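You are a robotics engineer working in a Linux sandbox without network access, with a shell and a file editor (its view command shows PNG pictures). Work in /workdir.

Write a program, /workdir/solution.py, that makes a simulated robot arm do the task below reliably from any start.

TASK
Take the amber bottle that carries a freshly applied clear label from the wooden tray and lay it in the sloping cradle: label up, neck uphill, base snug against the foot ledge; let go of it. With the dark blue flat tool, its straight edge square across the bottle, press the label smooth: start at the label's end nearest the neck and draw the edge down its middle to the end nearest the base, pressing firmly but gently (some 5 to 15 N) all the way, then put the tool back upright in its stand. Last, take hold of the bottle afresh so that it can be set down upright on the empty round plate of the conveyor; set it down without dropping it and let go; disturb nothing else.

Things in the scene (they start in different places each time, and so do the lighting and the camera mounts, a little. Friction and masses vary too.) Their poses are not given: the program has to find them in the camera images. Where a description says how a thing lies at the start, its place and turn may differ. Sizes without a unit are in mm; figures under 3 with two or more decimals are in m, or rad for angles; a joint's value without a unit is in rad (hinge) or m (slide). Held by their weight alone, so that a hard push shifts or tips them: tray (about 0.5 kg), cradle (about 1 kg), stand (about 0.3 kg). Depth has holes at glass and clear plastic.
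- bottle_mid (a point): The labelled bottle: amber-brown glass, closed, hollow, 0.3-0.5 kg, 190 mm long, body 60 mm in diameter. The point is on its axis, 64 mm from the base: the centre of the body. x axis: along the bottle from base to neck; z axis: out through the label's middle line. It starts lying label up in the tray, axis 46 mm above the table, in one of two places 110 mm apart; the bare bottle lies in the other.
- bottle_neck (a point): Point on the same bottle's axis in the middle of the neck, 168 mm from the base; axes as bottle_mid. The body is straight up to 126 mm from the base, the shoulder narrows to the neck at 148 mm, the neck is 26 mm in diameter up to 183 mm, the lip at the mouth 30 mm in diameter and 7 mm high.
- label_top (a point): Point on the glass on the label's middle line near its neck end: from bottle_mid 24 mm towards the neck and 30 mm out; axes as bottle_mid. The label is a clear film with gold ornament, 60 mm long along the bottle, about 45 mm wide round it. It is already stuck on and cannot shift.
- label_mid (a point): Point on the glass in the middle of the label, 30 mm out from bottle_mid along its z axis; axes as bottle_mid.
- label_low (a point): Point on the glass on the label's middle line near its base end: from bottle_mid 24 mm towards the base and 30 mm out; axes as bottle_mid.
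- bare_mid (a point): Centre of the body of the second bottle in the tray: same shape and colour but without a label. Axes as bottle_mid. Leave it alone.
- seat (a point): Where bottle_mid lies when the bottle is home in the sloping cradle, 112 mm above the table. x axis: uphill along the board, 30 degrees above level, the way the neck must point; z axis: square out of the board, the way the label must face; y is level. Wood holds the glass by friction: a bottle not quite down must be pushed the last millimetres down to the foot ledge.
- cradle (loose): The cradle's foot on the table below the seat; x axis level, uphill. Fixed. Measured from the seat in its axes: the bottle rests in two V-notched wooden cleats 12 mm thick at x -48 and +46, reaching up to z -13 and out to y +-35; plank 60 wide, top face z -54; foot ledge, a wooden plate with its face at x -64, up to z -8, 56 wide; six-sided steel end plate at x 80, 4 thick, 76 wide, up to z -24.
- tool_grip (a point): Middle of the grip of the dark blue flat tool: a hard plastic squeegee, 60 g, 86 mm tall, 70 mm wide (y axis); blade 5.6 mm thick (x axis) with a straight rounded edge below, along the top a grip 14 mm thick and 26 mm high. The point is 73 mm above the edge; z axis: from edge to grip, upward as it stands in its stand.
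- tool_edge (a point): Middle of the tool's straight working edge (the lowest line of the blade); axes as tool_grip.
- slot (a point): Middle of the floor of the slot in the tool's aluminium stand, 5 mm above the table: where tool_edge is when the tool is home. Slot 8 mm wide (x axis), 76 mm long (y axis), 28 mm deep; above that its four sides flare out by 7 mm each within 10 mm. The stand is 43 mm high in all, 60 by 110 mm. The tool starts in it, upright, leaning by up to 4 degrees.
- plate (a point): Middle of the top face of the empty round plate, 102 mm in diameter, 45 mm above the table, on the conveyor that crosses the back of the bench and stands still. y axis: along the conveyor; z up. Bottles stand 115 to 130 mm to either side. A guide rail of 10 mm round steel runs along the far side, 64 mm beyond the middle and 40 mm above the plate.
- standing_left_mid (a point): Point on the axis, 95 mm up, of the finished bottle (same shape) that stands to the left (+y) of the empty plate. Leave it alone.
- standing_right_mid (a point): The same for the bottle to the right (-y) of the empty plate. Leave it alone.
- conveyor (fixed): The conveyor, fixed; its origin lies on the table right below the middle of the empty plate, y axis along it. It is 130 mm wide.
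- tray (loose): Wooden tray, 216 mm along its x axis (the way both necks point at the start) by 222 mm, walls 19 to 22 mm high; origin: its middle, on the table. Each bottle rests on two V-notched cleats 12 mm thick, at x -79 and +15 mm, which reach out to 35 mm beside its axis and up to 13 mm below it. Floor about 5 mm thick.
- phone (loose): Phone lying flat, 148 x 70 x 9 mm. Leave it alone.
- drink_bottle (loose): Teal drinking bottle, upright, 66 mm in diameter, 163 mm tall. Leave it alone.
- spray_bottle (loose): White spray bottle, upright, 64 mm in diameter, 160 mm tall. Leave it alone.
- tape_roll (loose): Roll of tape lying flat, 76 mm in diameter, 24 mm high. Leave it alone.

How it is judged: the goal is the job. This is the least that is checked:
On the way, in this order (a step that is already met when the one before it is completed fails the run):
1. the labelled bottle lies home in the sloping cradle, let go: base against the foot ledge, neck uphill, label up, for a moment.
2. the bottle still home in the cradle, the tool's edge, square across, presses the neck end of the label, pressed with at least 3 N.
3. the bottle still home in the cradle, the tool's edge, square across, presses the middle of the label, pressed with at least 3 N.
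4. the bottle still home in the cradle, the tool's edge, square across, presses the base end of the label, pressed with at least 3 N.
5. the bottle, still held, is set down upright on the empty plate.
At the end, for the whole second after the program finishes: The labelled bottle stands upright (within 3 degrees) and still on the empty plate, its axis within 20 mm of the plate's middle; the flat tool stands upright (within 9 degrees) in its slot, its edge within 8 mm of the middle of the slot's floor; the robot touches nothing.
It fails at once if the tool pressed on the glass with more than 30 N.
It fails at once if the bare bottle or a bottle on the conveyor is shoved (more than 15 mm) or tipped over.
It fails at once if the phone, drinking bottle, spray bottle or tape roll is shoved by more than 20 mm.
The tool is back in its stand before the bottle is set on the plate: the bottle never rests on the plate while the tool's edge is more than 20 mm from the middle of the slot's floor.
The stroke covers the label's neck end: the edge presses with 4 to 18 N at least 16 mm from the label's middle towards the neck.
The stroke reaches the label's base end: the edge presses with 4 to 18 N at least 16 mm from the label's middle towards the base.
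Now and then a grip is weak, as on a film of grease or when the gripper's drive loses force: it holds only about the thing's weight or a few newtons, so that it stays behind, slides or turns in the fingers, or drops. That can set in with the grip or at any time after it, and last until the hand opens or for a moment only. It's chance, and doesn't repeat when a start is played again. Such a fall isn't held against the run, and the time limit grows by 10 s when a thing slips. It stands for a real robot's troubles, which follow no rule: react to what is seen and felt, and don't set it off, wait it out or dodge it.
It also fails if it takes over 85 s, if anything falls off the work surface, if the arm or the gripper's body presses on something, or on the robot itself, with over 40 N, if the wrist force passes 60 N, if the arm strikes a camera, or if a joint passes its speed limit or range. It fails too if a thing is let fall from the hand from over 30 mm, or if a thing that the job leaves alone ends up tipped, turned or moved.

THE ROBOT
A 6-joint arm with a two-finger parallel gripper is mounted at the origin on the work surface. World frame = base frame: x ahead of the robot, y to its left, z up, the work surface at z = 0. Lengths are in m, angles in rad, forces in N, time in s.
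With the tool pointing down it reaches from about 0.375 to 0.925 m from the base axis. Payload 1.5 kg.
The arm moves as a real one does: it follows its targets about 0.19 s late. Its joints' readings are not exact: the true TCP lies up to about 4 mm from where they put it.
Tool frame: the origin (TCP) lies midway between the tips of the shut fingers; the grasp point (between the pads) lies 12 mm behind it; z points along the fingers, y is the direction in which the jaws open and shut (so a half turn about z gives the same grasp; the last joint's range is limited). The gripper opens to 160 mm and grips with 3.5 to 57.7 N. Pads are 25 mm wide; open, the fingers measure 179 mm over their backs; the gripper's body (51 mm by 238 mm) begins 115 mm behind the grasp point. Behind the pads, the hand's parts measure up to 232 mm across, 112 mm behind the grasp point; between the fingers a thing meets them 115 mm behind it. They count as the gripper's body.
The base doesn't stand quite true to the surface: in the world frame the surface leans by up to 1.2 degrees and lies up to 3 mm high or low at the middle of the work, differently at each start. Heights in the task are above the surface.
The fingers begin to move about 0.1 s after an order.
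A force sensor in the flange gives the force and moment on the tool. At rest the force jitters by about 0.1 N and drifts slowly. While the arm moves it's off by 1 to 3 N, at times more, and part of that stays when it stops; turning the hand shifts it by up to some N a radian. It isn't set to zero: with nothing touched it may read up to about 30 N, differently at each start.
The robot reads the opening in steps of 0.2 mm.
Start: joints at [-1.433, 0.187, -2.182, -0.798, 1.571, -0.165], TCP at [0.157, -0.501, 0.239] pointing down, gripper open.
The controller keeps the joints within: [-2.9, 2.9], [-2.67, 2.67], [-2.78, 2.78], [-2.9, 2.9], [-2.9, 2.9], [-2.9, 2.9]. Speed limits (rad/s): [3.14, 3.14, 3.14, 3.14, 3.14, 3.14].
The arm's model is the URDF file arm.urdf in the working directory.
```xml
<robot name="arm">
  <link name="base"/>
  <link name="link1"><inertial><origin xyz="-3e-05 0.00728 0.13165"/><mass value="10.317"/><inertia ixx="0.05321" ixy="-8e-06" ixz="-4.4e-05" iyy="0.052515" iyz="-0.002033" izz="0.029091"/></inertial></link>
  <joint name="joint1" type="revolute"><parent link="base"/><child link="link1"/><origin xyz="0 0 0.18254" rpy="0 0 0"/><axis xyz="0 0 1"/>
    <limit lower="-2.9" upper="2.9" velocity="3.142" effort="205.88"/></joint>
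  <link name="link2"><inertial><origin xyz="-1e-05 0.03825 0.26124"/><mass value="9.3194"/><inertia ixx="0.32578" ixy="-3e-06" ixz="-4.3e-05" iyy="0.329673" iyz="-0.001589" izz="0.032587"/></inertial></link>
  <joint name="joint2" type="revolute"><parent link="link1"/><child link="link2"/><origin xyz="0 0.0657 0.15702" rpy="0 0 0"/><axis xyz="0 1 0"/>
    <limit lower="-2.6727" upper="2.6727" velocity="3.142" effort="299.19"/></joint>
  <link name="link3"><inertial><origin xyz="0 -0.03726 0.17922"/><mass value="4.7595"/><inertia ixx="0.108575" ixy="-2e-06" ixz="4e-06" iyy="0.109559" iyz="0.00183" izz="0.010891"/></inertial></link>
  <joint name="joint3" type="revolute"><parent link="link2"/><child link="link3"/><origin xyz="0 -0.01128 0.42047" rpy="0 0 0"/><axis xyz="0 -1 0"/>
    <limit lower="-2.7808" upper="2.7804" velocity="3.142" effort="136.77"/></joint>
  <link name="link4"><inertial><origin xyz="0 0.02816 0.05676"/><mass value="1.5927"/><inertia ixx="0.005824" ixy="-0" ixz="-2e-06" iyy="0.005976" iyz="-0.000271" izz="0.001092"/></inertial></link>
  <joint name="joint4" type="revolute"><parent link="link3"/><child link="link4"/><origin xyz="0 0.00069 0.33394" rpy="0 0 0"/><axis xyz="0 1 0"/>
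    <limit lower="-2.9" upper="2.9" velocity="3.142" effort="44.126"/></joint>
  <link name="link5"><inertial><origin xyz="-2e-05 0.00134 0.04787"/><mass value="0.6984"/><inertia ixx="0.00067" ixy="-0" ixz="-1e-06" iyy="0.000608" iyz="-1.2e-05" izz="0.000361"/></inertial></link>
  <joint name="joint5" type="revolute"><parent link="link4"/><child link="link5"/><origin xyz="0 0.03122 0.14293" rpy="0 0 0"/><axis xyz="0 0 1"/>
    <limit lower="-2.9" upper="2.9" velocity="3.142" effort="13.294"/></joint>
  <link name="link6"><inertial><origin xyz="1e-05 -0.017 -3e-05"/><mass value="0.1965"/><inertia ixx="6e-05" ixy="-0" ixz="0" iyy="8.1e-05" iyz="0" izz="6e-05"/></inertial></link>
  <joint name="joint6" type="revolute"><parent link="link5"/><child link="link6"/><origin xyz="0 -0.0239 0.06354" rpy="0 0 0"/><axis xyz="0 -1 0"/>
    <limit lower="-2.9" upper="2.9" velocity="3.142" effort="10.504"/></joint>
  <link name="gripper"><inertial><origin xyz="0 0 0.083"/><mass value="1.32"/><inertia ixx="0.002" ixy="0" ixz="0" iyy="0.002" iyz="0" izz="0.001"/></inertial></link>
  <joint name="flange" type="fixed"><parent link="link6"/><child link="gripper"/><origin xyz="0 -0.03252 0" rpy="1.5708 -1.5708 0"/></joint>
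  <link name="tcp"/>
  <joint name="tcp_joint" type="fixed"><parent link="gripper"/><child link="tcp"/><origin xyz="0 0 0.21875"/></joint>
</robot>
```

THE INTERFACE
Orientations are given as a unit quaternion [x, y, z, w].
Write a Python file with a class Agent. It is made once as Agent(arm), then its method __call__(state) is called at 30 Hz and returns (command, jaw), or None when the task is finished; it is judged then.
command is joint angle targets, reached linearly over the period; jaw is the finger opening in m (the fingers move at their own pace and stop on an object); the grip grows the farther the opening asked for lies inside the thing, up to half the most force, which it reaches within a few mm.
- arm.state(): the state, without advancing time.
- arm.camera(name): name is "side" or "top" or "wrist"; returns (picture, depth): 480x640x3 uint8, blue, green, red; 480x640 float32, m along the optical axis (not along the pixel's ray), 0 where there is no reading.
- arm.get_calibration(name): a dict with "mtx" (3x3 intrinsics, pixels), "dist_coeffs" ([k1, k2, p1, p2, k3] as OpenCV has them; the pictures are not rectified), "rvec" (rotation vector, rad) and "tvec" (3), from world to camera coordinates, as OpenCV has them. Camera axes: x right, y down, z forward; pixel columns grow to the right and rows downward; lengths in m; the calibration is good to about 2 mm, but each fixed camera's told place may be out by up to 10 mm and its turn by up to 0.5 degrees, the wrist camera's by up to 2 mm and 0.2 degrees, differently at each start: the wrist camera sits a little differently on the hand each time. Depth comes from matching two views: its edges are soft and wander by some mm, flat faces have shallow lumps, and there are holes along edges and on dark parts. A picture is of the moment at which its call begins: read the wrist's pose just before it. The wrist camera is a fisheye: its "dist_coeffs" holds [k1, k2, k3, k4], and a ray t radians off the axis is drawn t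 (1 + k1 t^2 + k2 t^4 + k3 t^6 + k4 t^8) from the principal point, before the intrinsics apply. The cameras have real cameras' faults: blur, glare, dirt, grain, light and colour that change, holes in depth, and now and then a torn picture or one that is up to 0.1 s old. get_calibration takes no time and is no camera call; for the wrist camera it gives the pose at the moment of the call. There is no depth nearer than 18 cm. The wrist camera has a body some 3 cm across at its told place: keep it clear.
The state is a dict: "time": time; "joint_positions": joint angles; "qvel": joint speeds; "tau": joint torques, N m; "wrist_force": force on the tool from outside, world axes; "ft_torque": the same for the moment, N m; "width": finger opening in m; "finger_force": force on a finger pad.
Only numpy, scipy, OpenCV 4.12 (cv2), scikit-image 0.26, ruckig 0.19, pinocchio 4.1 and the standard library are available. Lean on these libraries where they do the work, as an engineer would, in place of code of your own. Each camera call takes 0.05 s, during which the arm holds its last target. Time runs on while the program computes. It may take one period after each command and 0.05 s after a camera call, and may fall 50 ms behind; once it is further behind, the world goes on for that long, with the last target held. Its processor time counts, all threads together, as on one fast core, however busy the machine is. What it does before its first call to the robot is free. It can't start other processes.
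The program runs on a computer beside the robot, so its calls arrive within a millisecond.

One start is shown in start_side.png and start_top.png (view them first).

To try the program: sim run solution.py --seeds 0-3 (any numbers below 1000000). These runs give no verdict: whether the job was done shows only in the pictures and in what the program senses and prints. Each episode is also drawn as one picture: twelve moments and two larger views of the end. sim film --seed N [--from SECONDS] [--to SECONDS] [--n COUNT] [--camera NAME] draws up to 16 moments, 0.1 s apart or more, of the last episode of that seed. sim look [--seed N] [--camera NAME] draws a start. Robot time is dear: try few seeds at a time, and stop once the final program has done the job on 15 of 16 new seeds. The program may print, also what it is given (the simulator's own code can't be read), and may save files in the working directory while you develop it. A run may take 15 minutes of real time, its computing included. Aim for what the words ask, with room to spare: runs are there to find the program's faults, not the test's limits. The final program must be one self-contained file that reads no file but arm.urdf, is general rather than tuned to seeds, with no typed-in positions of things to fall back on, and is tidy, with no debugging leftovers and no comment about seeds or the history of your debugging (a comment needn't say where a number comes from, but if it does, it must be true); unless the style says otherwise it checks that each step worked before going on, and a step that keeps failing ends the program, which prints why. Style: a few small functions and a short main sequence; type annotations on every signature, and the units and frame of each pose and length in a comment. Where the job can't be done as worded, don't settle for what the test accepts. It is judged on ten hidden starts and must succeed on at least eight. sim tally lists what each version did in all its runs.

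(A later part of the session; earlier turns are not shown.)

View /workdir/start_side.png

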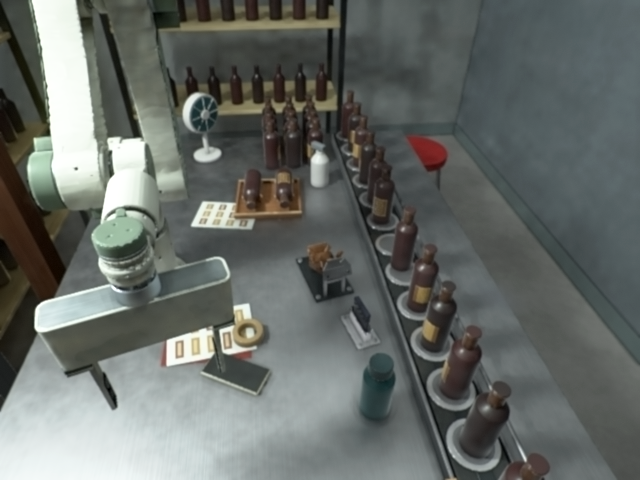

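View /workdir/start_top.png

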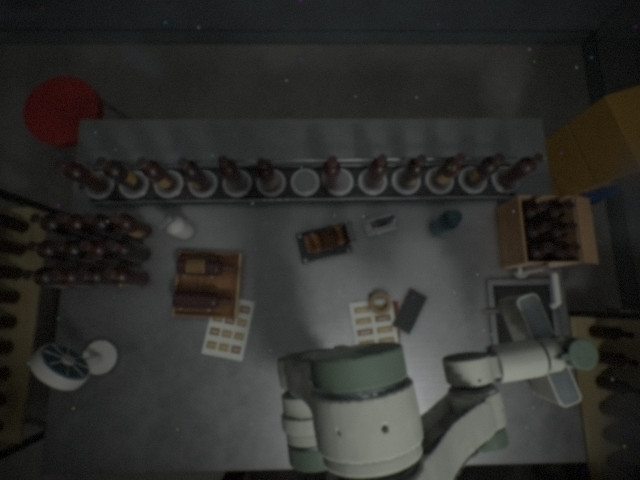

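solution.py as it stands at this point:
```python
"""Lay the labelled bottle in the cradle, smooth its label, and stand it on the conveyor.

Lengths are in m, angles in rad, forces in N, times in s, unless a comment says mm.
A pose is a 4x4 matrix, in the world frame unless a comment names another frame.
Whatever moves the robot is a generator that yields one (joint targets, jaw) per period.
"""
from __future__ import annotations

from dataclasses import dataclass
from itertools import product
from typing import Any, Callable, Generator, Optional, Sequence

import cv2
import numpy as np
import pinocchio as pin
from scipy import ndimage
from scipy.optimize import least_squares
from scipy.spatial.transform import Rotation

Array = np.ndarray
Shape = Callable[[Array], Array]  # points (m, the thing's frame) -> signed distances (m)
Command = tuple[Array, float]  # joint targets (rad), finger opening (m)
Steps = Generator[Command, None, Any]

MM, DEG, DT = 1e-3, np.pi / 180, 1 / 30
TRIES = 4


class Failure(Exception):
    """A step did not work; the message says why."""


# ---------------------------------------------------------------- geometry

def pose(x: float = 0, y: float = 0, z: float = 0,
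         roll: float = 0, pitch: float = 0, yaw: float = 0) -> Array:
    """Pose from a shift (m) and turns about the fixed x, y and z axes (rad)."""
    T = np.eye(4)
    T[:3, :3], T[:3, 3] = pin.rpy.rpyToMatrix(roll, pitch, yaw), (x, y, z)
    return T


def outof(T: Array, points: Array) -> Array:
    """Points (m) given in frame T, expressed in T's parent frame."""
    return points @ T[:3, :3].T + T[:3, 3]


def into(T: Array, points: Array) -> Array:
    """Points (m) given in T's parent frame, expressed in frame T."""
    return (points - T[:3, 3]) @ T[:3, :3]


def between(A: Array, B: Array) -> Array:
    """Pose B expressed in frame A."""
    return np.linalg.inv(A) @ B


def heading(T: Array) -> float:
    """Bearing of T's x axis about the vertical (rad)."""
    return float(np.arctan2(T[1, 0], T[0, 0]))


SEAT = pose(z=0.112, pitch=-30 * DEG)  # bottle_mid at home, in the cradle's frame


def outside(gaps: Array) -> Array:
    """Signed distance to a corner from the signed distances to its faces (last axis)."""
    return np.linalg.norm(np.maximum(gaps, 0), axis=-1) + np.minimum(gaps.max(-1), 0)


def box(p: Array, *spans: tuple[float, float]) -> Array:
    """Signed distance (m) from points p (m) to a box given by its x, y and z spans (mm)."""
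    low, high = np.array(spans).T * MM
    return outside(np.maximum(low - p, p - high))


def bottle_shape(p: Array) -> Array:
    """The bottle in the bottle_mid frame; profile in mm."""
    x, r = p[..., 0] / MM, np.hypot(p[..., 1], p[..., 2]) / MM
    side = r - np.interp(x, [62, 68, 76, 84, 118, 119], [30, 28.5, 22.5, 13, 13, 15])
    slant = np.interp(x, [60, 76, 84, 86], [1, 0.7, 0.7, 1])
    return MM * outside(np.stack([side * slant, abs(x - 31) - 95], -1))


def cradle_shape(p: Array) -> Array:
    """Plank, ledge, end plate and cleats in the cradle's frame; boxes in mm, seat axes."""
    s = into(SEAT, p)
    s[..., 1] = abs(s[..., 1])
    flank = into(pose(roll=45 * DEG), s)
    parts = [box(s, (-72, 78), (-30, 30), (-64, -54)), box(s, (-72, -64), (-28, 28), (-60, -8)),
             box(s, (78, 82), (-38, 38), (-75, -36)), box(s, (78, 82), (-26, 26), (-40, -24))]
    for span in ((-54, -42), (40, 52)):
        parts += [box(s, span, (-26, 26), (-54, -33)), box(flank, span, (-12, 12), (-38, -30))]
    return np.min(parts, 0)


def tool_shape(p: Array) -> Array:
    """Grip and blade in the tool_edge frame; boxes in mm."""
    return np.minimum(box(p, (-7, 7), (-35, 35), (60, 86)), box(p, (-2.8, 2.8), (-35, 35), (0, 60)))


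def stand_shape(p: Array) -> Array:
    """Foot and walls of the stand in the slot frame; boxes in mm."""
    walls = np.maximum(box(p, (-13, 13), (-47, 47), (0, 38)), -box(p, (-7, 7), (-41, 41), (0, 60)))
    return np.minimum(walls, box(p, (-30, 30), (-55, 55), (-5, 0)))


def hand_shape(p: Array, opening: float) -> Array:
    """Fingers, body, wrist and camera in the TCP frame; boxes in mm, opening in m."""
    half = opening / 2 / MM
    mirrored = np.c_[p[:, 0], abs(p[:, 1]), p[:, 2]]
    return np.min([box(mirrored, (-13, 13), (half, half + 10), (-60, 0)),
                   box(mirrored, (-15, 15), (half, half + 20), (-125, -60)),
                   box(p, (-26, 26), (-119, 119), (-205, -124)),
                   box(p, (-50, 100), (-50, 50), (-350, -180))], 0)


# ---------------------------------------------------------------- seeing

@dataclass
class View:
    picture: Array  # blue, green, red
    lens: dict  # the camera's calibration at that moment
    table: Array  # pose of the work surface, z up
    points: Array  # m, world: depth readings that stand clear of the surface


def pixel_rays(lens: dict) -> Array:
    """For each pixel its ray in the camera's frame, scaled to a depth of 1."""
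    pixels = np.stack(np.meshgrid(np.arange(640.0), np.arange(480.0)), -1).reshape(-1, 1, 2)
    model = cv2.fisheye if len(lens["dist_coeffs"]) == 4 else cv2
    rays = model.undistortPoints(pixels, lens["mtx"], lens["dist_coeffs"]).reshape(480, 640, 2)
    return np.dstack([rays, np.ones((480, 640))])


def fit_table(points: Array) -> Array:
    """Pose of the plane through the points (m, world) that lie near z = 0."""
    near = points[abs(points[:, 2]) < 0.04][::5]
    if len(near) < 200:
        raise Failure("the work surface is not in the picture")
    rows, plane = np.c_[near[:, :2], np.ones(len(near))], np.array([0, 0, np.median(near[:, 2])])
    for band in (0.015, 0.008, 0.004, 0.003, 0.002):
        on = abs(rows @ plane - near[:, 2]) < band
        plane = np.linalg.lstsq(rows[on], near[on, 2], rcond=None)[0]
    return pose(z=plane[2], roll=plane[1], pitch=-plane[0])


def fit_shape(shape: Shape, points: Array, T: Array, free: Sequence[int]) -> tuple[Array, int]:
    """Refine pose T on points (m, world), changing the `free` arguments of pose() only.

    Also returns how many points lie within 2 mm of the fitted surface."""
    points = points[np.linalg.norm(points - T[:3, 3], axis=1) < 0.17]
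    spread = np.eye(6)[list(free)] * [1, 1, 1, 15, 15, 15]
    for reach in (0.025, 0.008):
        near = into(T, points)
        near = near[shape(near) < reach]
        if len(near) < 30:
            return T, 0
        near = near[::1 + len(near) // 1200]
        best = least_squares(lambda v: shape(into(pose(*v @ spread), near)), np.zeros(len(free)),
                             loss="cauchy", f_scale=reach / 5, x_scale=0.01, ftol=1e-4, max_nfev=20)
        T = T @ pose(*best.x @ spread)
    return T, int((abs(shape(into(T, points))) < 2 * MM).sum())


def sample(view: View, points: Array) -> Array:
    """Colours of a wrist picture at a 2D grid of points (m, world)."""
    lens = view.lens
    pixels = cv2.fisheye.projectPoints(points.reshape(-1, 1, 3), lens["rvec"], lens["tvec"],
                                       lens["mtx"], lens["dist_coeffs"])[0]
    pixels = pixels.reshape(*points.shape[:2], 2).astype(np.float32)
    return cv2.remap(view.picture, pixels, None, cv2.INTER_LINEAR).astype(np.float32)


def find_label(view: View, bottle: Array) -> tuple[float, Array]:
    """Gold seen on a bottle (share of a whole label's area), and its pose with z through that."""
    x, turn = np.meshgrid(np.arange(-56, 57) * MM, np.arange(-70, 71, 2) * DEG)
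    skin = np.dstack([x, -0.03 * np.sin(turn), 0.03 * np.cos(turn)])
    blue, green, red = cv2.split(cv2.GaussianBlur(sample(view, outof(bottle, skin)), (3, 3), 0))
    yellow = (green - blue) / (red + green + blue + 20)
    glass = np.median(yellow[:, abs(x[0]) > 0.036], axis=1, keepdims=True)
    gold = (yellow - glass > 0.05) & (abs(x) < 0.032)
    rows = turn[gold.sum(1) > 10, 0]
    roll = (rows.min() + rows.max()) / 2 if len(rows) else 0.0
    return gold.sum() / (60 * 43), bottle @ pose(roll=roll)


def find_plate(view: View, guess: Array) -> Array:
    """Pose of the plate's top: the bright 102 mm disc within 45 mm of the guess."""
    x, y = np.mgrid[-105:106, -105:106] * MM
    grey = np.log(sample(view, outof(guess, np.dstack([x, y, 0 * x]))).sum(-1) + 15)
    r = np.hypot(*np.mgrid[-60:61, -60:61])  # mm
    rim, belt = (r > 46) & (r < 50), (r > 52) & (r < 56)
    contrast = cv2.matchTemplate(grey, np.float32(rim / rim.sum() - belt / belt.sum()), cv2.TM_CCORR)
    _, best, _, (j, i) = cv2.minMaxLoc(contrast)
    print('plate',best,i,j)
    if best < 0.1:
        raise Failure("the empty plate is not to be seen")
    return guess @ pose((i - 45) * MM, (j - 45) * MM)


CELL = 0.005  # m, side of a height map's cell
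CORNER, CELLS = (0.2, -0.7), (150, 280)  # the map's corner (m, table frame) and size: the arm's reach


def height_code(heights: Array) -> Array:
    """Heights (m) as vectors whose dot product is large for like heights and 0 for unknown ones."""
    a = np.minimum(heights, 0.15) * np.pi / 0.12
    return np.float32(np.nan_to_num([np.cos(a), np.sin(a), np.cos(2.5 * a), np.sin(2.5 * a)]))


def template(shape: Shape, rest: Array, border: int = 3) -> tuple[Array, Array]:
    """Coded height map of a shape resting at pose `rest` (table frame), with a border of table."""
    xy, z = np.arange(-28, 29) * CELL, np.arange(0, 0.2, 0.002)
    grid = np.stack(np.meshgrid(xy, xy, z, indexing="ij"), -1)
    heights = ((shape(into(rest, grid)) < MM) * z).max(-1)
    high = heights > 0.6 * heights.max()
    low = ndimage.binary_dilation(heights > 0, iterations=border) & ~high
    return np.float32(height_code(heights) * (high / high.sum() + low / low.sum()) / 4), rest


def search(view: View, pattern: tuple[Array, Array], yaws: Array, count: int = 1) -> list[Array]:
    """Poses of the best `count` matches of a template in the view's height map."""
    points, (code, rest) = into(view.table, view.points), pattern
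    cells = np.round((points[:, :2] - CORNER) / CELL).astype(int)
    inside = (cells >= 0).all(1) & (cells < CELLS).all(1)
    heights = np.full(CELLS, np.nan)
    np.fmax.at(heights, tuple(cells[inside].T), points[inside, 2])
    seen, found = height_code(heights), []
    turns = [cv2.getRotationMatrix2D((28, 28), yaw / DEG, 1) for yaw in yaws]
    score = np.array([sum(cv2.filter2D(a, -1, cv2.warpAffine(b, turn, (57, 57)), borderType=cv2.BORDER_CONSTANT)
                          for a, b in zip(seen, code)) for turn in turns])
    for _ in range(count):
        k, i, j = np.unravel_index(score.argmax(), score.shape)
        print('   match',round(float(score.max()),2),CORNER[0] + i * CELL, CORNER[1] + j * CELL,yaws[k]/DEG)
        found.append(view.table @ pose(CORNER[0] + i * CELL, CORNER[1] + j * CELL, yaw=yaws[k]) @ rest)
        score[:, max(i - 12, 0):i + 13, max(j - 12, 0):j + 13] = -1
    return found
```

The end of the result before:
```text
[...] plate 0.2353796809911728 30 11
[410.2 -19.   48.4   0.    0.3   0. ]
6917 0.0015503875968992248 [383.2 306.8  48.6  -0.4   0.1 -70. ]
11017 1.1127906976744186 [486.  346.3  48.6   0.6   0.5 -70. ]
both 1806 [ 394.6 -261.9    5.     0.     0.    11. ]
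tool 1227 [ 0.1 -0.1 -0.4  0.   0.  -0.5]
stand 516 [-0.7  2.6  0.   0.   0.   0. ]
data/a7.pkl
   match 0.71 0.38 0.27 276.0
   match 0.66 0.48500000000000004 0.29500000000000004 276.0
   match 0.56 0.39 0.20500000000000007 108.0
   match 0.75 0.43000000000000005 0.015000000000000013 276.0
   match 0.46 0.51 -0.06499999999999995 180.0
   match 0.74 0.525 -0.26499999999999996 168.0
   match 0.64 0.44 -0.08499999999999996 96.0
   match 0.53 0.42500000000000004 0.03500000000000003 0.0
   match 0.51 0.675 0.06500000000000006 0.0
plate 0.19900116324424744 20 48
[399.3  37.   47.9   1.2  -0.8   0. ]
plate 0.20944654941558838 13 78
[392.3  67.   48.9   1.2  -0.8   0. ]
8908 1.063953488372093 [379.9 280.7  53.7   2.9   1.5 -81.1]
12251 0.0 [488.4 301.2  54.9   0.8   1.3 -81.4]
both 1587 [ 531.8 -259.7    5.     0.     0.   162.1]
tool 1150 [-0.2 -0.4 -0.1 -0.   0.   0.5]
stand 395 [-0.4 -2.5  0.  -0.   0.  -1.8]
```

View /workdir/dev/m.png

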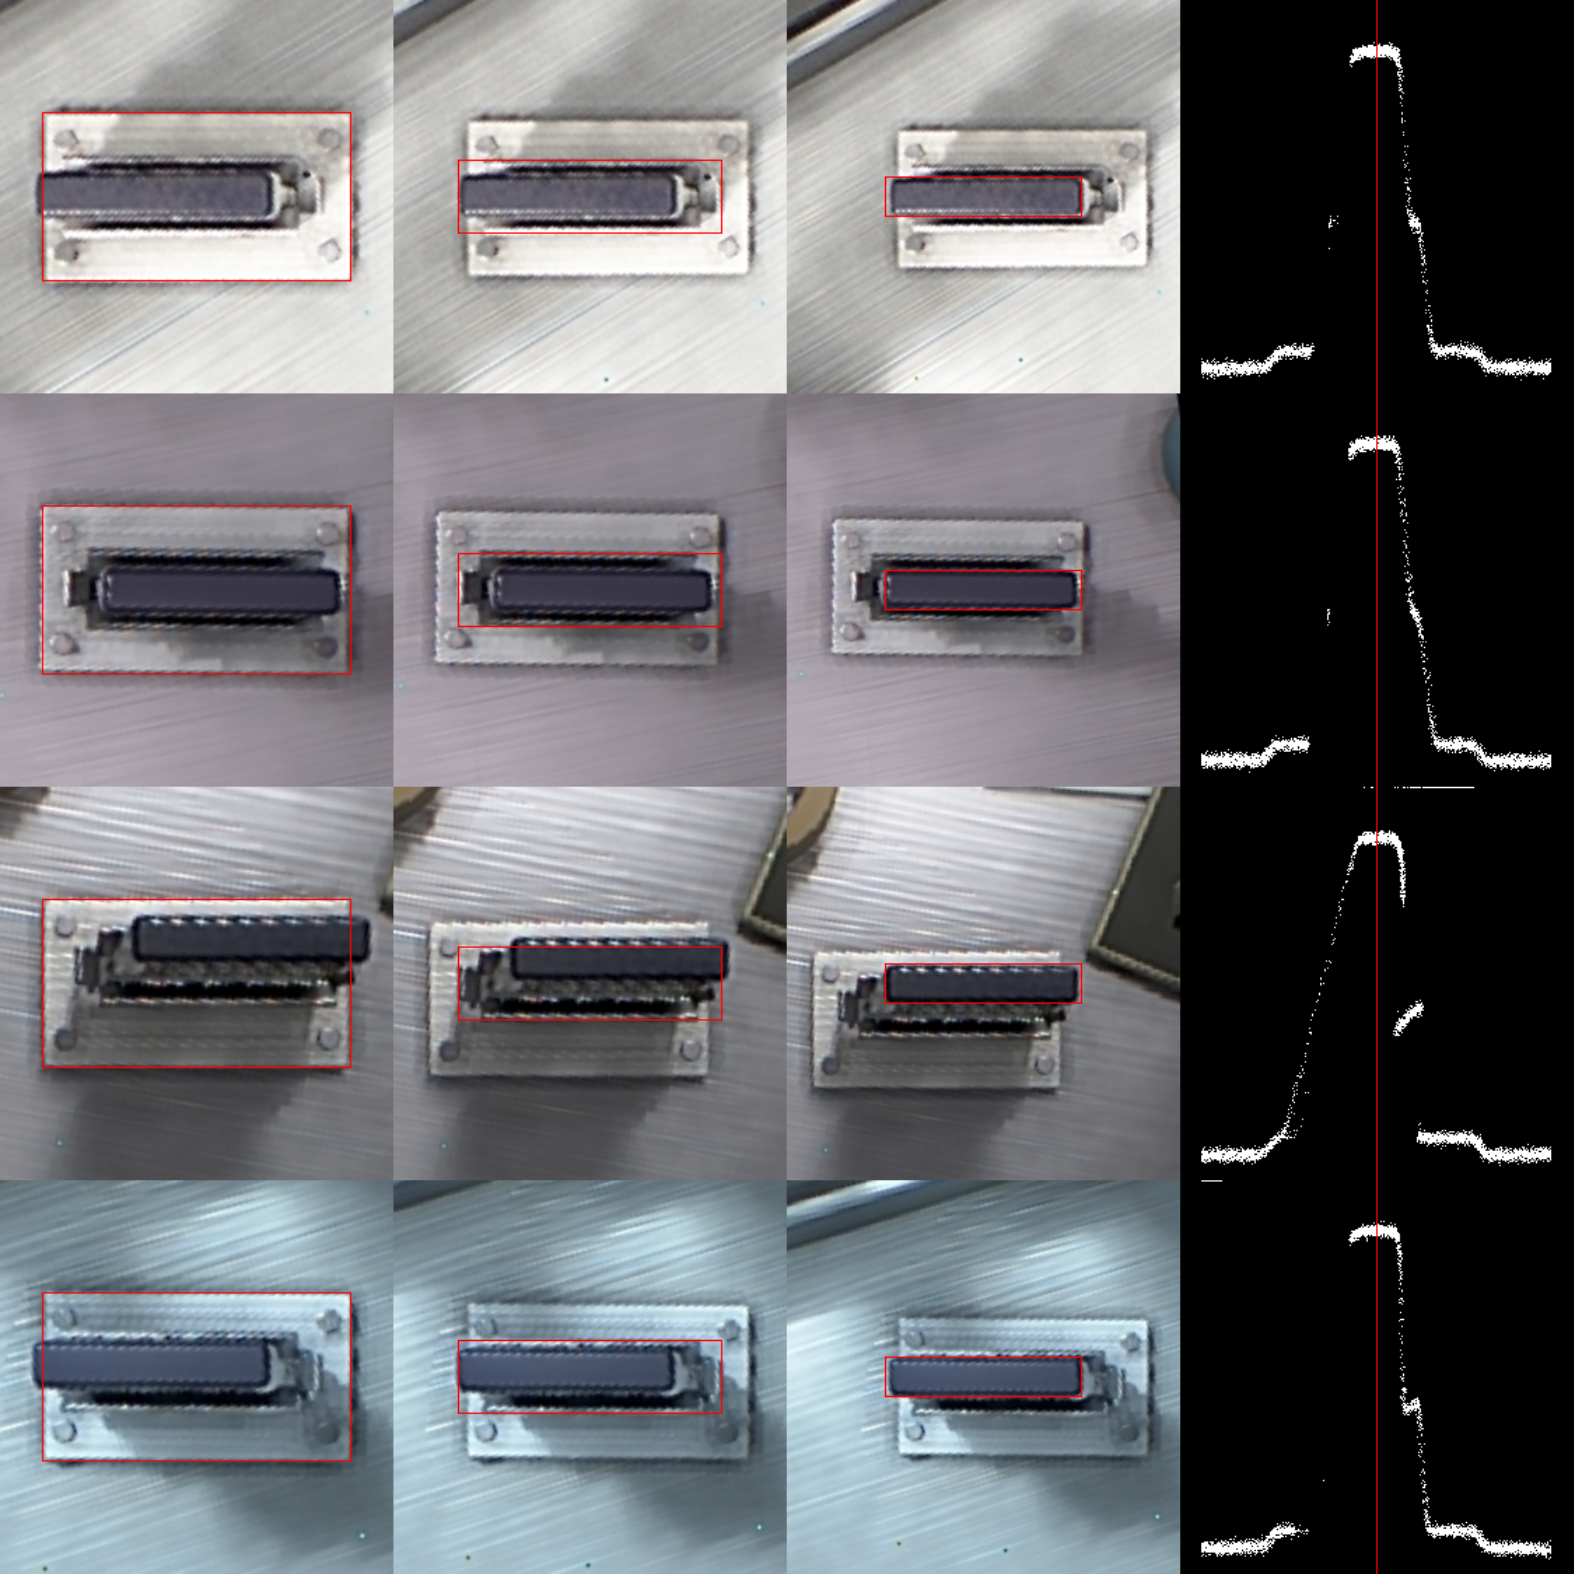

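```bash
cd /workdir; python3 - <<'E'
s=open('solution.py').read()
s=s.replace("low = ndimage.binary_dilation(heights > 0, iterations=border) & ~high","low = ndimage.maximum_filter(heights > 0, 2 * border + 1) & ~high")
s=s.replace("low / low.sum()","low / max(low.sum(), 1)")
s=s.replace("-105:106, -105:106","-120:121, -120:121").replace("within 45 mm","within 60 mm").replace("(i - 45) * MM, (j - 45) * MM","(i - 60) * MM, (j - 60) * MM")
s+='''

def raised(view: View, height: float) -> Array:
    """The view's points (m, world) that are more than `height` (m) above the surface."""
    return view.points[into(view.table, view.points)[:, 2] > height]


def thinned(points: Array) -> Array:
    """One point (m) for each 6 mm cube that holds any."""
    return points[np.unique(np.floor(points / 0.006) @ [1, 1e3, 1e6], return_index=True)[1]]


# ---------------------------------------------------------------- the robot

class Slipped(Failure):
    """The thing in the hand has moved or is gone."""


class Robot:
    """Kinematics, motion, touch and cameras."""

    def __init__(self, arm: Any) -> None:
        self.arm = arm
        self.model = pin.buildModelFromUrdf("arm.urdf")
        self.data, self.frame = self.model.createData(), self.model.getFrameId("tcp")
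        self.rays: dict[str, Array] = {}
        self.state: dict = {}
        self.q = np.zeros(6)  # joint targets
        self.jaw = 0.16  # opening asked for
        self.held: Optional[float] = None  # width of the thing in the hand
        self.zero = np.zeros(3)  # wrist force with nothing touched, world axes

    def fk(self, q: Array) -> Array:
        """TCP pose at joint angles q."""
        pin.framesForwardKinematics(self.model, self.data, q)
        return self.data.oMf[self.frame].homogeneous

    def ik(self, T: Array, q: Optional[Array] = None) -> Optional[Array]:
        """Joint angles near q (default: elbow up, hand down) for TCP pose T; None if out of range."""
        if q is None:
            bearing = np.arctan2(T[1, 3], T[0, 3])
            twist = bearing - np.arctan2(T[0, 1], -T[1, 1])
            q = np.array([bearing, 0.2, -2.2, -0.83, np.pi / 2, (twist + np.pi) % (2 * np.pi) - np.pi])
        for _ in range(40):
            now = self.fk(q)
            error = np.r_[T[:3, 3] - now[:3, 3], pin.log3(T[:3, :3] @ now[:3, :3].T)]
            if abs(error).max() < 1e-6:
                return q if (abs(q) < [2.8, 2.5, 2.72, 2.8, 2.8, 2.85]).all() else None
            J = pin.computeFrameJacobian(self.model, self.data, q, self.frame, pin.LOCAL_WORLD_ALIGNED)
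            step = np.linalg.lstsq(J, error, rcond=None)[0]
            q = q + step / max(1, abs(step).max() / 0.4)
        return None

    def reach(self, T: Array, q: Optional[Array] = None) -> Array:
        """As ik(), for a pose that has to be within range."""
        q = self.ik(T, q)
        if q is None:
            raise Failure(f"the arm cannot reach {T[:3, 3].round(3)}")
        return q

    @property
    def tcp(self) -> Array:
        """Measured TCP pose."""
        return self.fk(self.state["joint_positions"])

    @property
    def goal(self) -> Array:
        """Commanded TCP pose."""
        return self.fk(self.q)

    @property
    def push(self) -> Array:
        """Force with which the hand pushes on things since the last tare (N, world axes)."""
        return self.zero - self.state["wrist_force"]

    def tick(self, count: int = 1) -> Steps:
        """Send the targets for some periods, watching the grip."""
        for _ in range(count):
            yield self.q, self.jaw
            if self.held is not None and abs(self.state["width"] - self.held) > 5 * MM:
                self.held = None
                raise Slipped("the thing has left the fingers")

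    def settle(self, within: float = 1.2 * MM) -> Steps:
        """Wait until the TCP has caught up with its target (m), for a second at most."""
        for _ in range(30):
            if np.linalg.norm(self.tcp[:3, 3] - self.goal[:3, 3]) < within and abs(self.state["qvel"]).max() < 0.02:
                return
            yield from self.tick()

    def tare(self) -> Steps:
        """Come to rest and take the wrist force as zero."""
        yield from self.settle()
        readings = []
        for _ in range(5):
            yield from self.tick()
            readings.append(self.state["wrist_force"])
        self.zero = np.mean(readings, 0)

    def move(self, *poses: Array, pace: float = 1.0) -> Steps:
        """Move the TCP along straight lines through the poses, rounding the corners."""
        q, steps, last = self.q, np.zeros((0, 6)), 0
        for T in poses:
            start, p, turn = q, self.fk(q)[:3, 3], self.reach(T) - q
            length, angle = np.linalg.norm(T[:3, 3] - p), abs(turn).max()
            seconds = max(length / 0.4, np.sqrt(length / 0.3), angle / 1.1, np.sqrt(angle / 1.2), 0.2) / pace
            u, path = np.linspace(0, 1, int(seconds / DT) + 2)[1:], [q]
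            for s in u ** 3 * (10 - 15 * u + 6 * u * u):
                via = self.fk(start + s * turn)
                via[:3, 3] = p + s * (T[:3, 3] - p)
                path.append(self.reach(via, path[-1]))
            overlap = int(0.4 * min(last, len(u)))
            steps = np.pad(steps, ((0, len(u) - overlap), (0, 0)))
            steps[-len(u):] += np.diff(path, axis=0)
            q, last = path[-1], len(u)
        for step in steps:
            self.q = self.q + step
            yield from self.tick()

    def creep(self, velocity: Array) -> Steps:
        """Shift the target at `velocity` (m/s, world axes) for one period."""
        self.q = self.reach(pose(*velocity * DT) @ self.goal, self.q)
        yield from self.tick()

    def touch(self, way: Array, force: float, travel: float, speed: float) -> Steps:
        """Creep along the unit vector `way` (m/s) until pushing with `force`; False after `travel` (m)."""
        felt = 0
        for _ in range(int(travel / speed / DT)):
            felt = felt + 1 if self.push @ way > force else 0
            if felt == 2:
                return True
            yield from self.creep(way * speed * (not felt))
        return False

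    def fingers(self, opening: float) -> Steps:
        """Ask for an opening (m) and wait until the fingers have stopped."""
        self.held, self.jaw, widths = None, opening, []
        while len(widths) < 8 or (np.ptp(widths[-4:]) > 0.3 * MM and len(widths) < 75):
            yield from self.tick()
            widths.append(self.state["width"])

    def grip(self, width: float) -> Steps:
        """Close on a thing `width` (m) thick and check that it is there."""
        yield from self.fingers(max(width - 0.014, 0))
        if abs(self.state["width"] - width) > 4 * MM:
            raise Slipped(f"the fingers closed to {self.state['width'] / MM:.0f} mm")
        self.held = self.state["width"]

    def snap(self, name: str) -> View:
        """Take a picture; keeps the points within the arm's reach and leaves out the fingers."""
        lens = self.arm.get_calibration(name)
        picture, depth = self.arm.camera(name)
        if name not in self.rays:
            self.rays[name] = pixel_rays(lens)
        valid = depth > 0
        points = (self.rays[name][valid] * depth[valid, None] - lens["tvec"]) @ cv2.Rodrigues(lens["rvec"])[0]
        radius = np.hypot(points[:, 0], points[:, 1])
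        points = points[(radius > 0.25) & (radius < 0.95) & (points[:, 0] > 0.15) & (abs(points[:, 2] - 0.11) < 0.15)]
        local = into(self.tcp, points)
        points = points[(abs(local[:, 0]) > 0.025) | (abs(local[:, 1]) > 0.12) | (local[:, 2] > 0.012)]
        return View(picture, lens, fit_table(points), points)

    def look(self, at: Array, yaw: float, height: float, *via: Array) -> Steps:
        """Wrist view from above the point `at` (m, world), hand down at `yaw`, TCP at `height` (m)."""
        options = [pose(at[0], at[1], height, roll=np.pi, yaw=yaw + turn) @ pose(-0.075, -0.008)
                   for turn in (0, 0.5, -0.5, np.pi)]
        self.jaw = 0.16
        yield from self.move(*via, next((T for T in options if self.ik(T) is not None), options[0]))
        yield from self.settle()
        return self.snap("wrist")


# ---------------------------------------------------------------- the job

def bottle_grasp(slope: float, roll: float) -> Array:
    """TCP in the bottle's frame: hand `slope` above the neck's line, `roll` round the axis (rad)."""
    return pose(x=0.014, roll=roll) @ pose(pitch=np.pi / 2 - slope) @ pose(roll=np.pi) @ pose(z=0.017)


def crowding(hand: Array, opening: float, obstacles: Array) -> float:
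    """Cost of a TCP pose: how far obstacle points (m, world) reach into a 15 mm margin round the hand."""
    local = into(hand, obstacles)
    local = local[(abs(local[:, 0] - 0.02) < 0.1) & (abs(local[:, 1]) < 0.14) & (local[:, 2] < 0.015)]
    return float((np.maximum(1 - hand_shape(local, opening) / 0.015, 0) ** 3).sum())


TOOL_GRASP = pose(z=0.060, roll=np.pi, yaw=np.pi / 2)  # TCP in the tool_edge frame
BOTTLE_JAW, TOOL_JAW = 0.076, 0.04  # openings for reaching round the bottle and the tool
BACK = pose(z=-0.07)  # stand-off from a grasp, TCP frame


class Job:
    """What is known of the scene, and the steps of the task."""

    def __init__(self, robot: Robot) -> None:
        self.robot = robot
        self.patterns = {
            "bottle": template(bottle_shape, pose(z=0.046)),
            "cradle": template(cradle_shape, pose()),
            "stand": template(lambda p: np.minimum(stand_shape(p), tool_shape(p)), pose(z=0.005)),
            "plate": template(lambda p: box(p, (-55, 55), (-60, 60), (-3, 0)), pose(z=0.045), border=0)}

    def survey(self) -> Steps:
        r = self.robot
        top = r.snap("top")
        yaws = np.arange(0, 360, 12) * DEG
        cradle, = search(top, self.patterns["cradle"], yaws)
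        plate, = search(top, self.patterns["plate"], yaws[:1])
        slot, = search(top, self.patterns["stand"], yaws[:15])
        bottles = search(top, self.patterns["bottle"], yaws, 2)
        view = yield from r.look(plate[:3, 3] - (0.06, 0, 0), heading(cradle), 0.29)
        self.plate = find_plate(view, view.table @ between(top.table, plate))
        self.round_plate = thinned(raised(view, 0.06))
        view = yield from r.look(cradle[:3, 3], heading(cradle), 0.22)
        self.table = view.table
        self.cradle, n = fit_shape(cradle_shape, raised(view, 0.025), view.table @ between(top.table, cradle), (0, 1, 5))
        print('cradle', n)
        self.seat = self.cradle @ SEAT
        shift = self.cradle @ pose(yaw=heading(cradle) - heading(self.cradle)) @ np.linalg.inv(cradle)
        self.obstacles = thinned(outof(shift, raised(top, 0.1)))
        self.slot = shift @ slot
        middle = outof(shift, (bottles[0] @ pose(0.025) + bottles[1] @ pose(0.025))[:3, 3] / 2)
        view = yield from r.look(middle, heading(bottles[0]), 0.22)
        fits = [fit_shape(bottle_shape, raised(view, 0.025), shift @ b, (0, 1, 2, 4, 5))[0] for b in bottles]
        (gold, self.bottle), (plain, self.bare) = sorted((find_label(view, b) for b in fits), key=lambda g: -g[0])
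        print('gold', gold, plain, show(self.bottle))
        self.near = thinned(raised(view, 0.012))

    def choose(self, grasps: list[tuple[float, Array]], start: Array, ends: list[tuple[float, Array]],
               at_start: Array, at_end: Array, opening: float) -> tuple[Array, Array]:
        def cost(hand: Array, obstacles: Array) -> float:
            q = self.robot.ik(hand)
            if q is None or self.robot.ik(hand @ BACK, q) is None:
                return np.inf
            return crowding(hand, opening, obstacles) + 50 * max(abs(q[2]) - 2.55, 0)
        best = (np.inf, None, None)
        for price, grasp in sorted(grasps, key=lambda g: g[0]):
            if price < best[0]:
                price += cost(start @ grasp, at_start)
                for extra, end in sorted(ends, key=lambda e: e[0]):
                    if price + extra < best[0]:
                        c = price + extra + cost(end @ grasp, at_end)
                        if c < best[0]: best = (c, grasp, end)
        print('choose', round(best[0], 1), show(best[1]), show(best[2]))
        return best[1:]

    def lay(self) -> Steps:
        r = self.robot
        near = self.near[bottle_shape(into(self.bottle, self.near)) > 0.02]
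        others = self.obstacles[cradle_shape(into(self.cradle, self.obstacles)) > 0.03]
        grasps = [(abs(roll) / 10 + abs(slope - 80) / 10, bottle_grasp(slope * DEG, roll * DEG))
                  for slope, roll in product((70, 80, 90), range(-24, 25, 8))]
        grasp, _ = self.choose(grasps, self.bottle, [(0, self.seat)], np.vstack([near, others]), others, BOTTLE_JAW)
        hand = self.bottle @ grasp
        r.jaw = BOTTLE_JAW
        yield from r.move(hand @ BACK, hand)
        yield from r.tare()
        yield from r.grip(0.06)
        print('gripped', r.state['time'], r.state['width'], r.state['finger_force'], r.push)
        hover = self.seat @ pose(0.008, 0, 0.005) @ grasp
        lift = pose(z=0.13) @ hand
        yield from r.move(lift, pose(z=0.06) @ self.seat @ pose(0.02) @ grasp, hover)
        yield from r.settle()
        print('weight', r.push)
        yield from r.tare()
        r.snap('wrist')
        x, y, z = self.seat[:3, :3].T
        ok = yield from r.touch(-x, 1.5, 0.016, 0.008)
        print('ledge', ok, r.state['time'], show(between(self.seat, r.tcp @ np.linalg.inv(grasp))))
        yield from r.tick(15)
        print(r.push @ self.seat[:3, :3])
        ok = yield from r.touch(-z, 4, 0.012, 0.006)
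        print('cleats', ok, r.state['time'], show(between(self.seat, r.tcp @ np.linalg.inv(grasp))))
        yield from r.tick(15)
        print(r.push @ self.seat[:3, :3])
        yield from r.fingers(BOTTLE_JAW + 0.01)
        view = yield from r.look((self.seat @ pose(0.025))[:3, 3], heading(self.seat), 0.25, r.goal @ BACK)
        T, n = fit_shape(bottle_shape, raised(view, 0.06), self.seat, (0, 1, 2, 4, 5))
        gold, self.bottle = find_label(view, T)
        self.bottle = T
        print('laid', n, gold, show(between(self.seat, find_label(view, T)[1])))

    def smooth(self) -> Steps:
        r = self.robot
        if np.sin(heading(self.slot) + np.pi / 2 - heading(self.seat)) and np.cos(heading(self.slot @ TOOL_GRASP) - heading(self.seat)) < 0:
            self.slot = self.slot @ pose(yaw=np.pi)
        view = yield from r.look(self.slot[:3, 3], heading(self.slot @ TOOL_GRASP), 0.17, pose(*self.slot[:2, 3] - r.goal[:2, 3]) @ pose(z=-0.02) @ r.goal)
        guess = view.table @ pose(*into(view.table, self.slot[:3, 3])[:2], 0.005, yaw=heading(self.slot))
        tool, n = fit_shape(tool_shape, raised(view, 0.065), guess, (0, 1, 5))
        low = raised(view, 0.003)
        self.slot, m = fit_shape(stand_shape, low[into(tool, low)[:, 2] < 0.041], tool, (0,))
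        print('tool', n, m, show(between(tool, self.slot)))
        grasps = [(abs(a) / 10, TOOL_GRASP) for a in (0,)]
        others = self.obstacles[np.linalg.norm(self.obstacles[:, :2] - self.slot[:2, 3], axis=1) > 0.07]
        print('crowd', crowding(self.slot @ TOOL_GRASP, TOOL_JAW, others))
        hand = self.slot @ TOOL_GRASP
        r.jaw = TOOL_JAW
        yield from r.move(hand @ BACK, hand)
        yield from r.tare()
        yield from r.grip(0.014)
        print('gripped', r.state['time'], r.state['width'], r.state['finger_force'], r.push)
        grasp = between(self.slot, r.tcp)
        start = min((self.bottle @ pose(0.027, 0, 0.03, yaw=a) for a in (0, np.pi)), key=lambda T: abs(heading(T @ grasp)))
        yield from r.move(pose(z=0.07) @ hand, pose(z=0.21) @ hand, start @ pose(z=0.05) @ grasp, start @ pose(z=0.006) @ grasp)
        yield from r.tare()
        r.snap('wrist')
        x, y, z = self.bottle[:3, :3].T
        def where(): return into(self.bottle, (r.tcp @ np.linalg.inv(grasp))[:3, 3])
        ok = yield from r.touch(-z, 1.5, 0.014, 0.006)
        print('label', ok, r.state['time'], where())
        for i in range(45):
            yield from r.creep(-z * 0.0004 * (9 + r.push @ z))
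        print('stroke', r.state['time'])
        while into(self.bottle, (r.goal @ np.linalg.inv(grasp))[:3, 3])[0] > -0.028:
            yield from r.creep(-z * 0.0004 * (9 + r.push @ z) - x * 0.018)
        yield from r.tick(8)
        print('end', r.state['time'], where())
        yield from r.move(r.goal @ BACK, pose(z=0.21) @ hand, pose(z=0.05) @ hand)
        yield from r.tare()
        r.snap('wrist')
        ok = yield from r.touch(-self.slot[:3, 2], 3, 0.042, 0.03)
        ok = yield from r.touch(-self.slot[:3, 2], 2, 0.014, 0.008)
        print('slot', ok, r.state['time'], show(between(hand, r.tcp)), r.push)
        yield from r.fingers(TOOL_JAW)
        view = yield from r.look(self.slot[:3, 3], heading(hand), 0.17, r.goal @ BACK)
        tool, n = fit_shape(tool_shape, raised(view, 0.065), self.slot, (0, 1, 2, 5))
        print('tool back', n, show(between(self.slot, tool)))

    def stand(self) -> Steps:
        r = self.robot
        view = yield from r.look((self.seat @ pose(0.025))[:3, 3], heading(self.seat), 0.25, pose(z=0.08) @ r.goal)
        T, n = fit_shape(bottle_shape, raised(view, 0.06), self.seat, (0, 1, 2, 4, 5))
        print('again', n, show(between(self.seat, T)))
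        others = self.obstacles[cradle_shape(into(self.cradle, self.obstacles)) > 0.03]
        grasps = [(abs(roll) / 10 + abs(slope - 42) / 8, bottle_grasp(slope * DEG, roll * DEG))
                  for slope, roll in product((34, 42, 50), range(-24, 25, 8))]
        ends = [(abs(yaw) / 10 + abs(y), self.plate @ pose(0, y * MM, 0.064, yaw=yaw * DEG) @ pose(pitch=-np.pi / 2))
                for yaw, y in product(range(-40, 41, 10), (0, -4, 4, -8, 8))]
        grasp, end = self.choose(grasps, T, ends, others, self.round_plate, 0.072)
        hand = T @ grasp
        r.jaw = BOTTLE_JAW
        yield from r.move(hand @ BACK, hand)
        yield from r.tare()
        yield from r.grip(0.06)
        print('gripped', r.state['time'], r.state['width'], r.state['finger_force'], r.push)
        down = end @ grasp
        away = -down[:3, 2] * (1, 1, 0)
        yield from r.move(pose(z=0.11) @ hand, pose(*away * 0.13 + (0, 0, 0.115)) @ down, pose(z=0.04) @ down, pose(z=0.008) @ down)
        yield from r.tare()
        r.snap('wrist'); r.snap('side')
        ok = yield from r.touch(-self.plate[:3, 2], 2.5, 0.016, 0.008)
        print('plate', ok, r.state['time'], show(between(end, r.tcp @ np.linalg.inv(grasp))))
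        yield from r.tick(10)
        print(r.push)
        yield from r.fingers(0.072)
        yield from r.move(r.goal @ pose(z=-0.13))
        yield from r.settle()
        view = r.snap('wrist')
        T, n = fit_shape(bottle_shape, raised(view, 0.055), end, (0, 1, 2, 4, 5))
        print('final', n, show(between(end, T)))

    def run(self) -> Steps:
        self.robot.q = self.robot.state["joint_positions"].copy()
        try:
            yield from self.survey()
            yield from self.lay()
            yield from self.smooth()
            yield from self.stand()
        except Failure as why:
            print("Stopped:", why, self.robot.state['time'])


def show(T):
    return np.r_[T[:3, 3] / MM, pin.rpy.matrixToRpy(T[:3, :3]) / DEG].round(1).tolist()


class Agent:
    def __init__(self, arm: Any) -> None:
        self.robot = Robot(arm)
        self.steps = Job(self.robot).run()

    def __call__(self, state: dict) -> Optional[Command]:
        self.robot.state = state
        return next(self.steps, None)
'''
open('solution.py','w').write(s)
E
cat > dev/wrap_tail.py <<'E'

import pickle as _p, time as _t, traceback as _tb
np.set_printoptions(precision=4,suppress=True)
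class _Arm:
    def __init__(s,arm): s.a=arm; s.shots=[]
    def state(s): return s.a.state()
    def get_calibration(s,n): return s.a.get_calibration(n)
    def camera(s,n):
        st=s.a.state(); c=s.a.get_calibration(n); im,de=s.a.camera(n); s.shots.append((im,de,c,st,n)); return im,de
_Base=Agent
class Agent(_Base):
    def __init__(s,arm):
        s.w=_Arm(arm); s.log=[]; super().__init__(s.w); s.name=f'/workdir/data/new{_t.time_ns()}.pkl'
    def save(s): _p.dump({'log':s.log,'shots':s.w.shots},open(s.name,'wb'))
    def __del__(s): s.save()
    def __call__(s,st):
        try: r=super().__call__(st)
        except Exception: print(_tb.format_exc()); r=None
        if r is None: s.save()
        else: s.log.append((st,r[0].copy(),r[1],s.robot.zero.copy()))
        return r
E
cat > dev/go.sh <<'E'
#!/bin/bash
cd /workdir; cat solution.py dev/wrap_tail.py > dev/logged.py
for s in "$@"; do sim run dev/logged.py --seeds $s | grep -v '^1 run'; f=$(ls data/new*.pkl 2>/dev/null | tail -1); [ -n "$f" ] && mv $f data/r$s.pkl; done
E
chmod +x dev/go.sh; dev/go.sh 0
```

```text
seed 0: ran (48.48 s, 1.01 s of it while the program computed)
  peaks (forces smoothed over 0.04 s; joint_speed as a share of its limit): {'wrist_N': 9.56, 'joint_speed': 0.66}
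  printed:
       match 0.73 0.48000000000000004 -0.03499999999999992 276.0
       match 0.48 0.685 -0.06999999999999995 0.0
       match 0.73 0.525 -0.26999999999999996 144.0
       match 0.72 0.43000000000000005 0.22000000000000008 276.0
       match 0.68 0.54 0.22000000000000008 276.0
    plate 0.7618473172187805 63 83
    cradle 14339
    gold 1.1069767441860465 0.0 [423.2, 224.0, 53.8, 0.4, 1.1, -88.4]
    choose 0.2 [11.0, -0.0, -16.7, 180.0, 10.0, 0.0] [474.7, -32.5, 116.8, 0.6, -29.2, -83.8]
    gripped 8.1417 0.059616 28.85055274818427 [-0.3079  0.0308 -0.4764]
    weight [0.8496 0.8596 5.8203]
    ledge True 11.925 [-0.6, 0.2, 5.0, 0.0, -0.2, -0.0]
    [-2.3987 -0.2321 -0.1424]
    cleats True 13.3917 [-3.6, 0.0, 0.7, 0.1, 0.1, 0.0]
    [-1.5457  1.2879 -8.8638]
    laid 15140 1.065891472868217 [-1.3, 1.3, 1.6, -0.0, 0.0, -0.1]
    tool 2247 3335 [1.4, 0.0, 0.0, -0.0, 0.0, 0.0]
    crowd 0.0
    gripped 20.0583 0.0138 28.771495521068573 [-0.1173  0.1307 -0.6016]
    label True 24.575 [0.0271 0.0004 0.0286]
    stroke 26.075
    end 29.4083 [-0.0242  0.0025  0.0273]
    slot True 34.8583 [-0.7, -0.6, -0.1, 0.1, 0.0, -0.0] [ 0.7298 -0.6644 -3.6648]
    tool back 2221 [5.4, 1.0, -0.8, -0.0, -0.0, 0.2]
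    again 15070 [-0.5, 1.6, 0.9, 0.0, -0.0, -0.1]
    choose 0.8 [1.4, 1.6, -11.3, -168.1, 47.4, 8.8] [687.1, -48.7, 114.8, 116.0, -89.0, -116.0]
    gripped 40.625 0.059248 28.850625157356262 [ 0.7945  0.0459 -1.2263]
    plate True 45.225 [-2.1, 0.2, -0.6, 0.0, -0.2, 0.0]
    [ 1.5997  0.7225 -9.3529]
    final 11322 [-0.1, 0.2, -1.3, -0.0, 0.3, -0.0]
seed 0 drawn, picture: /workdir/pics/film_7_0.png
```

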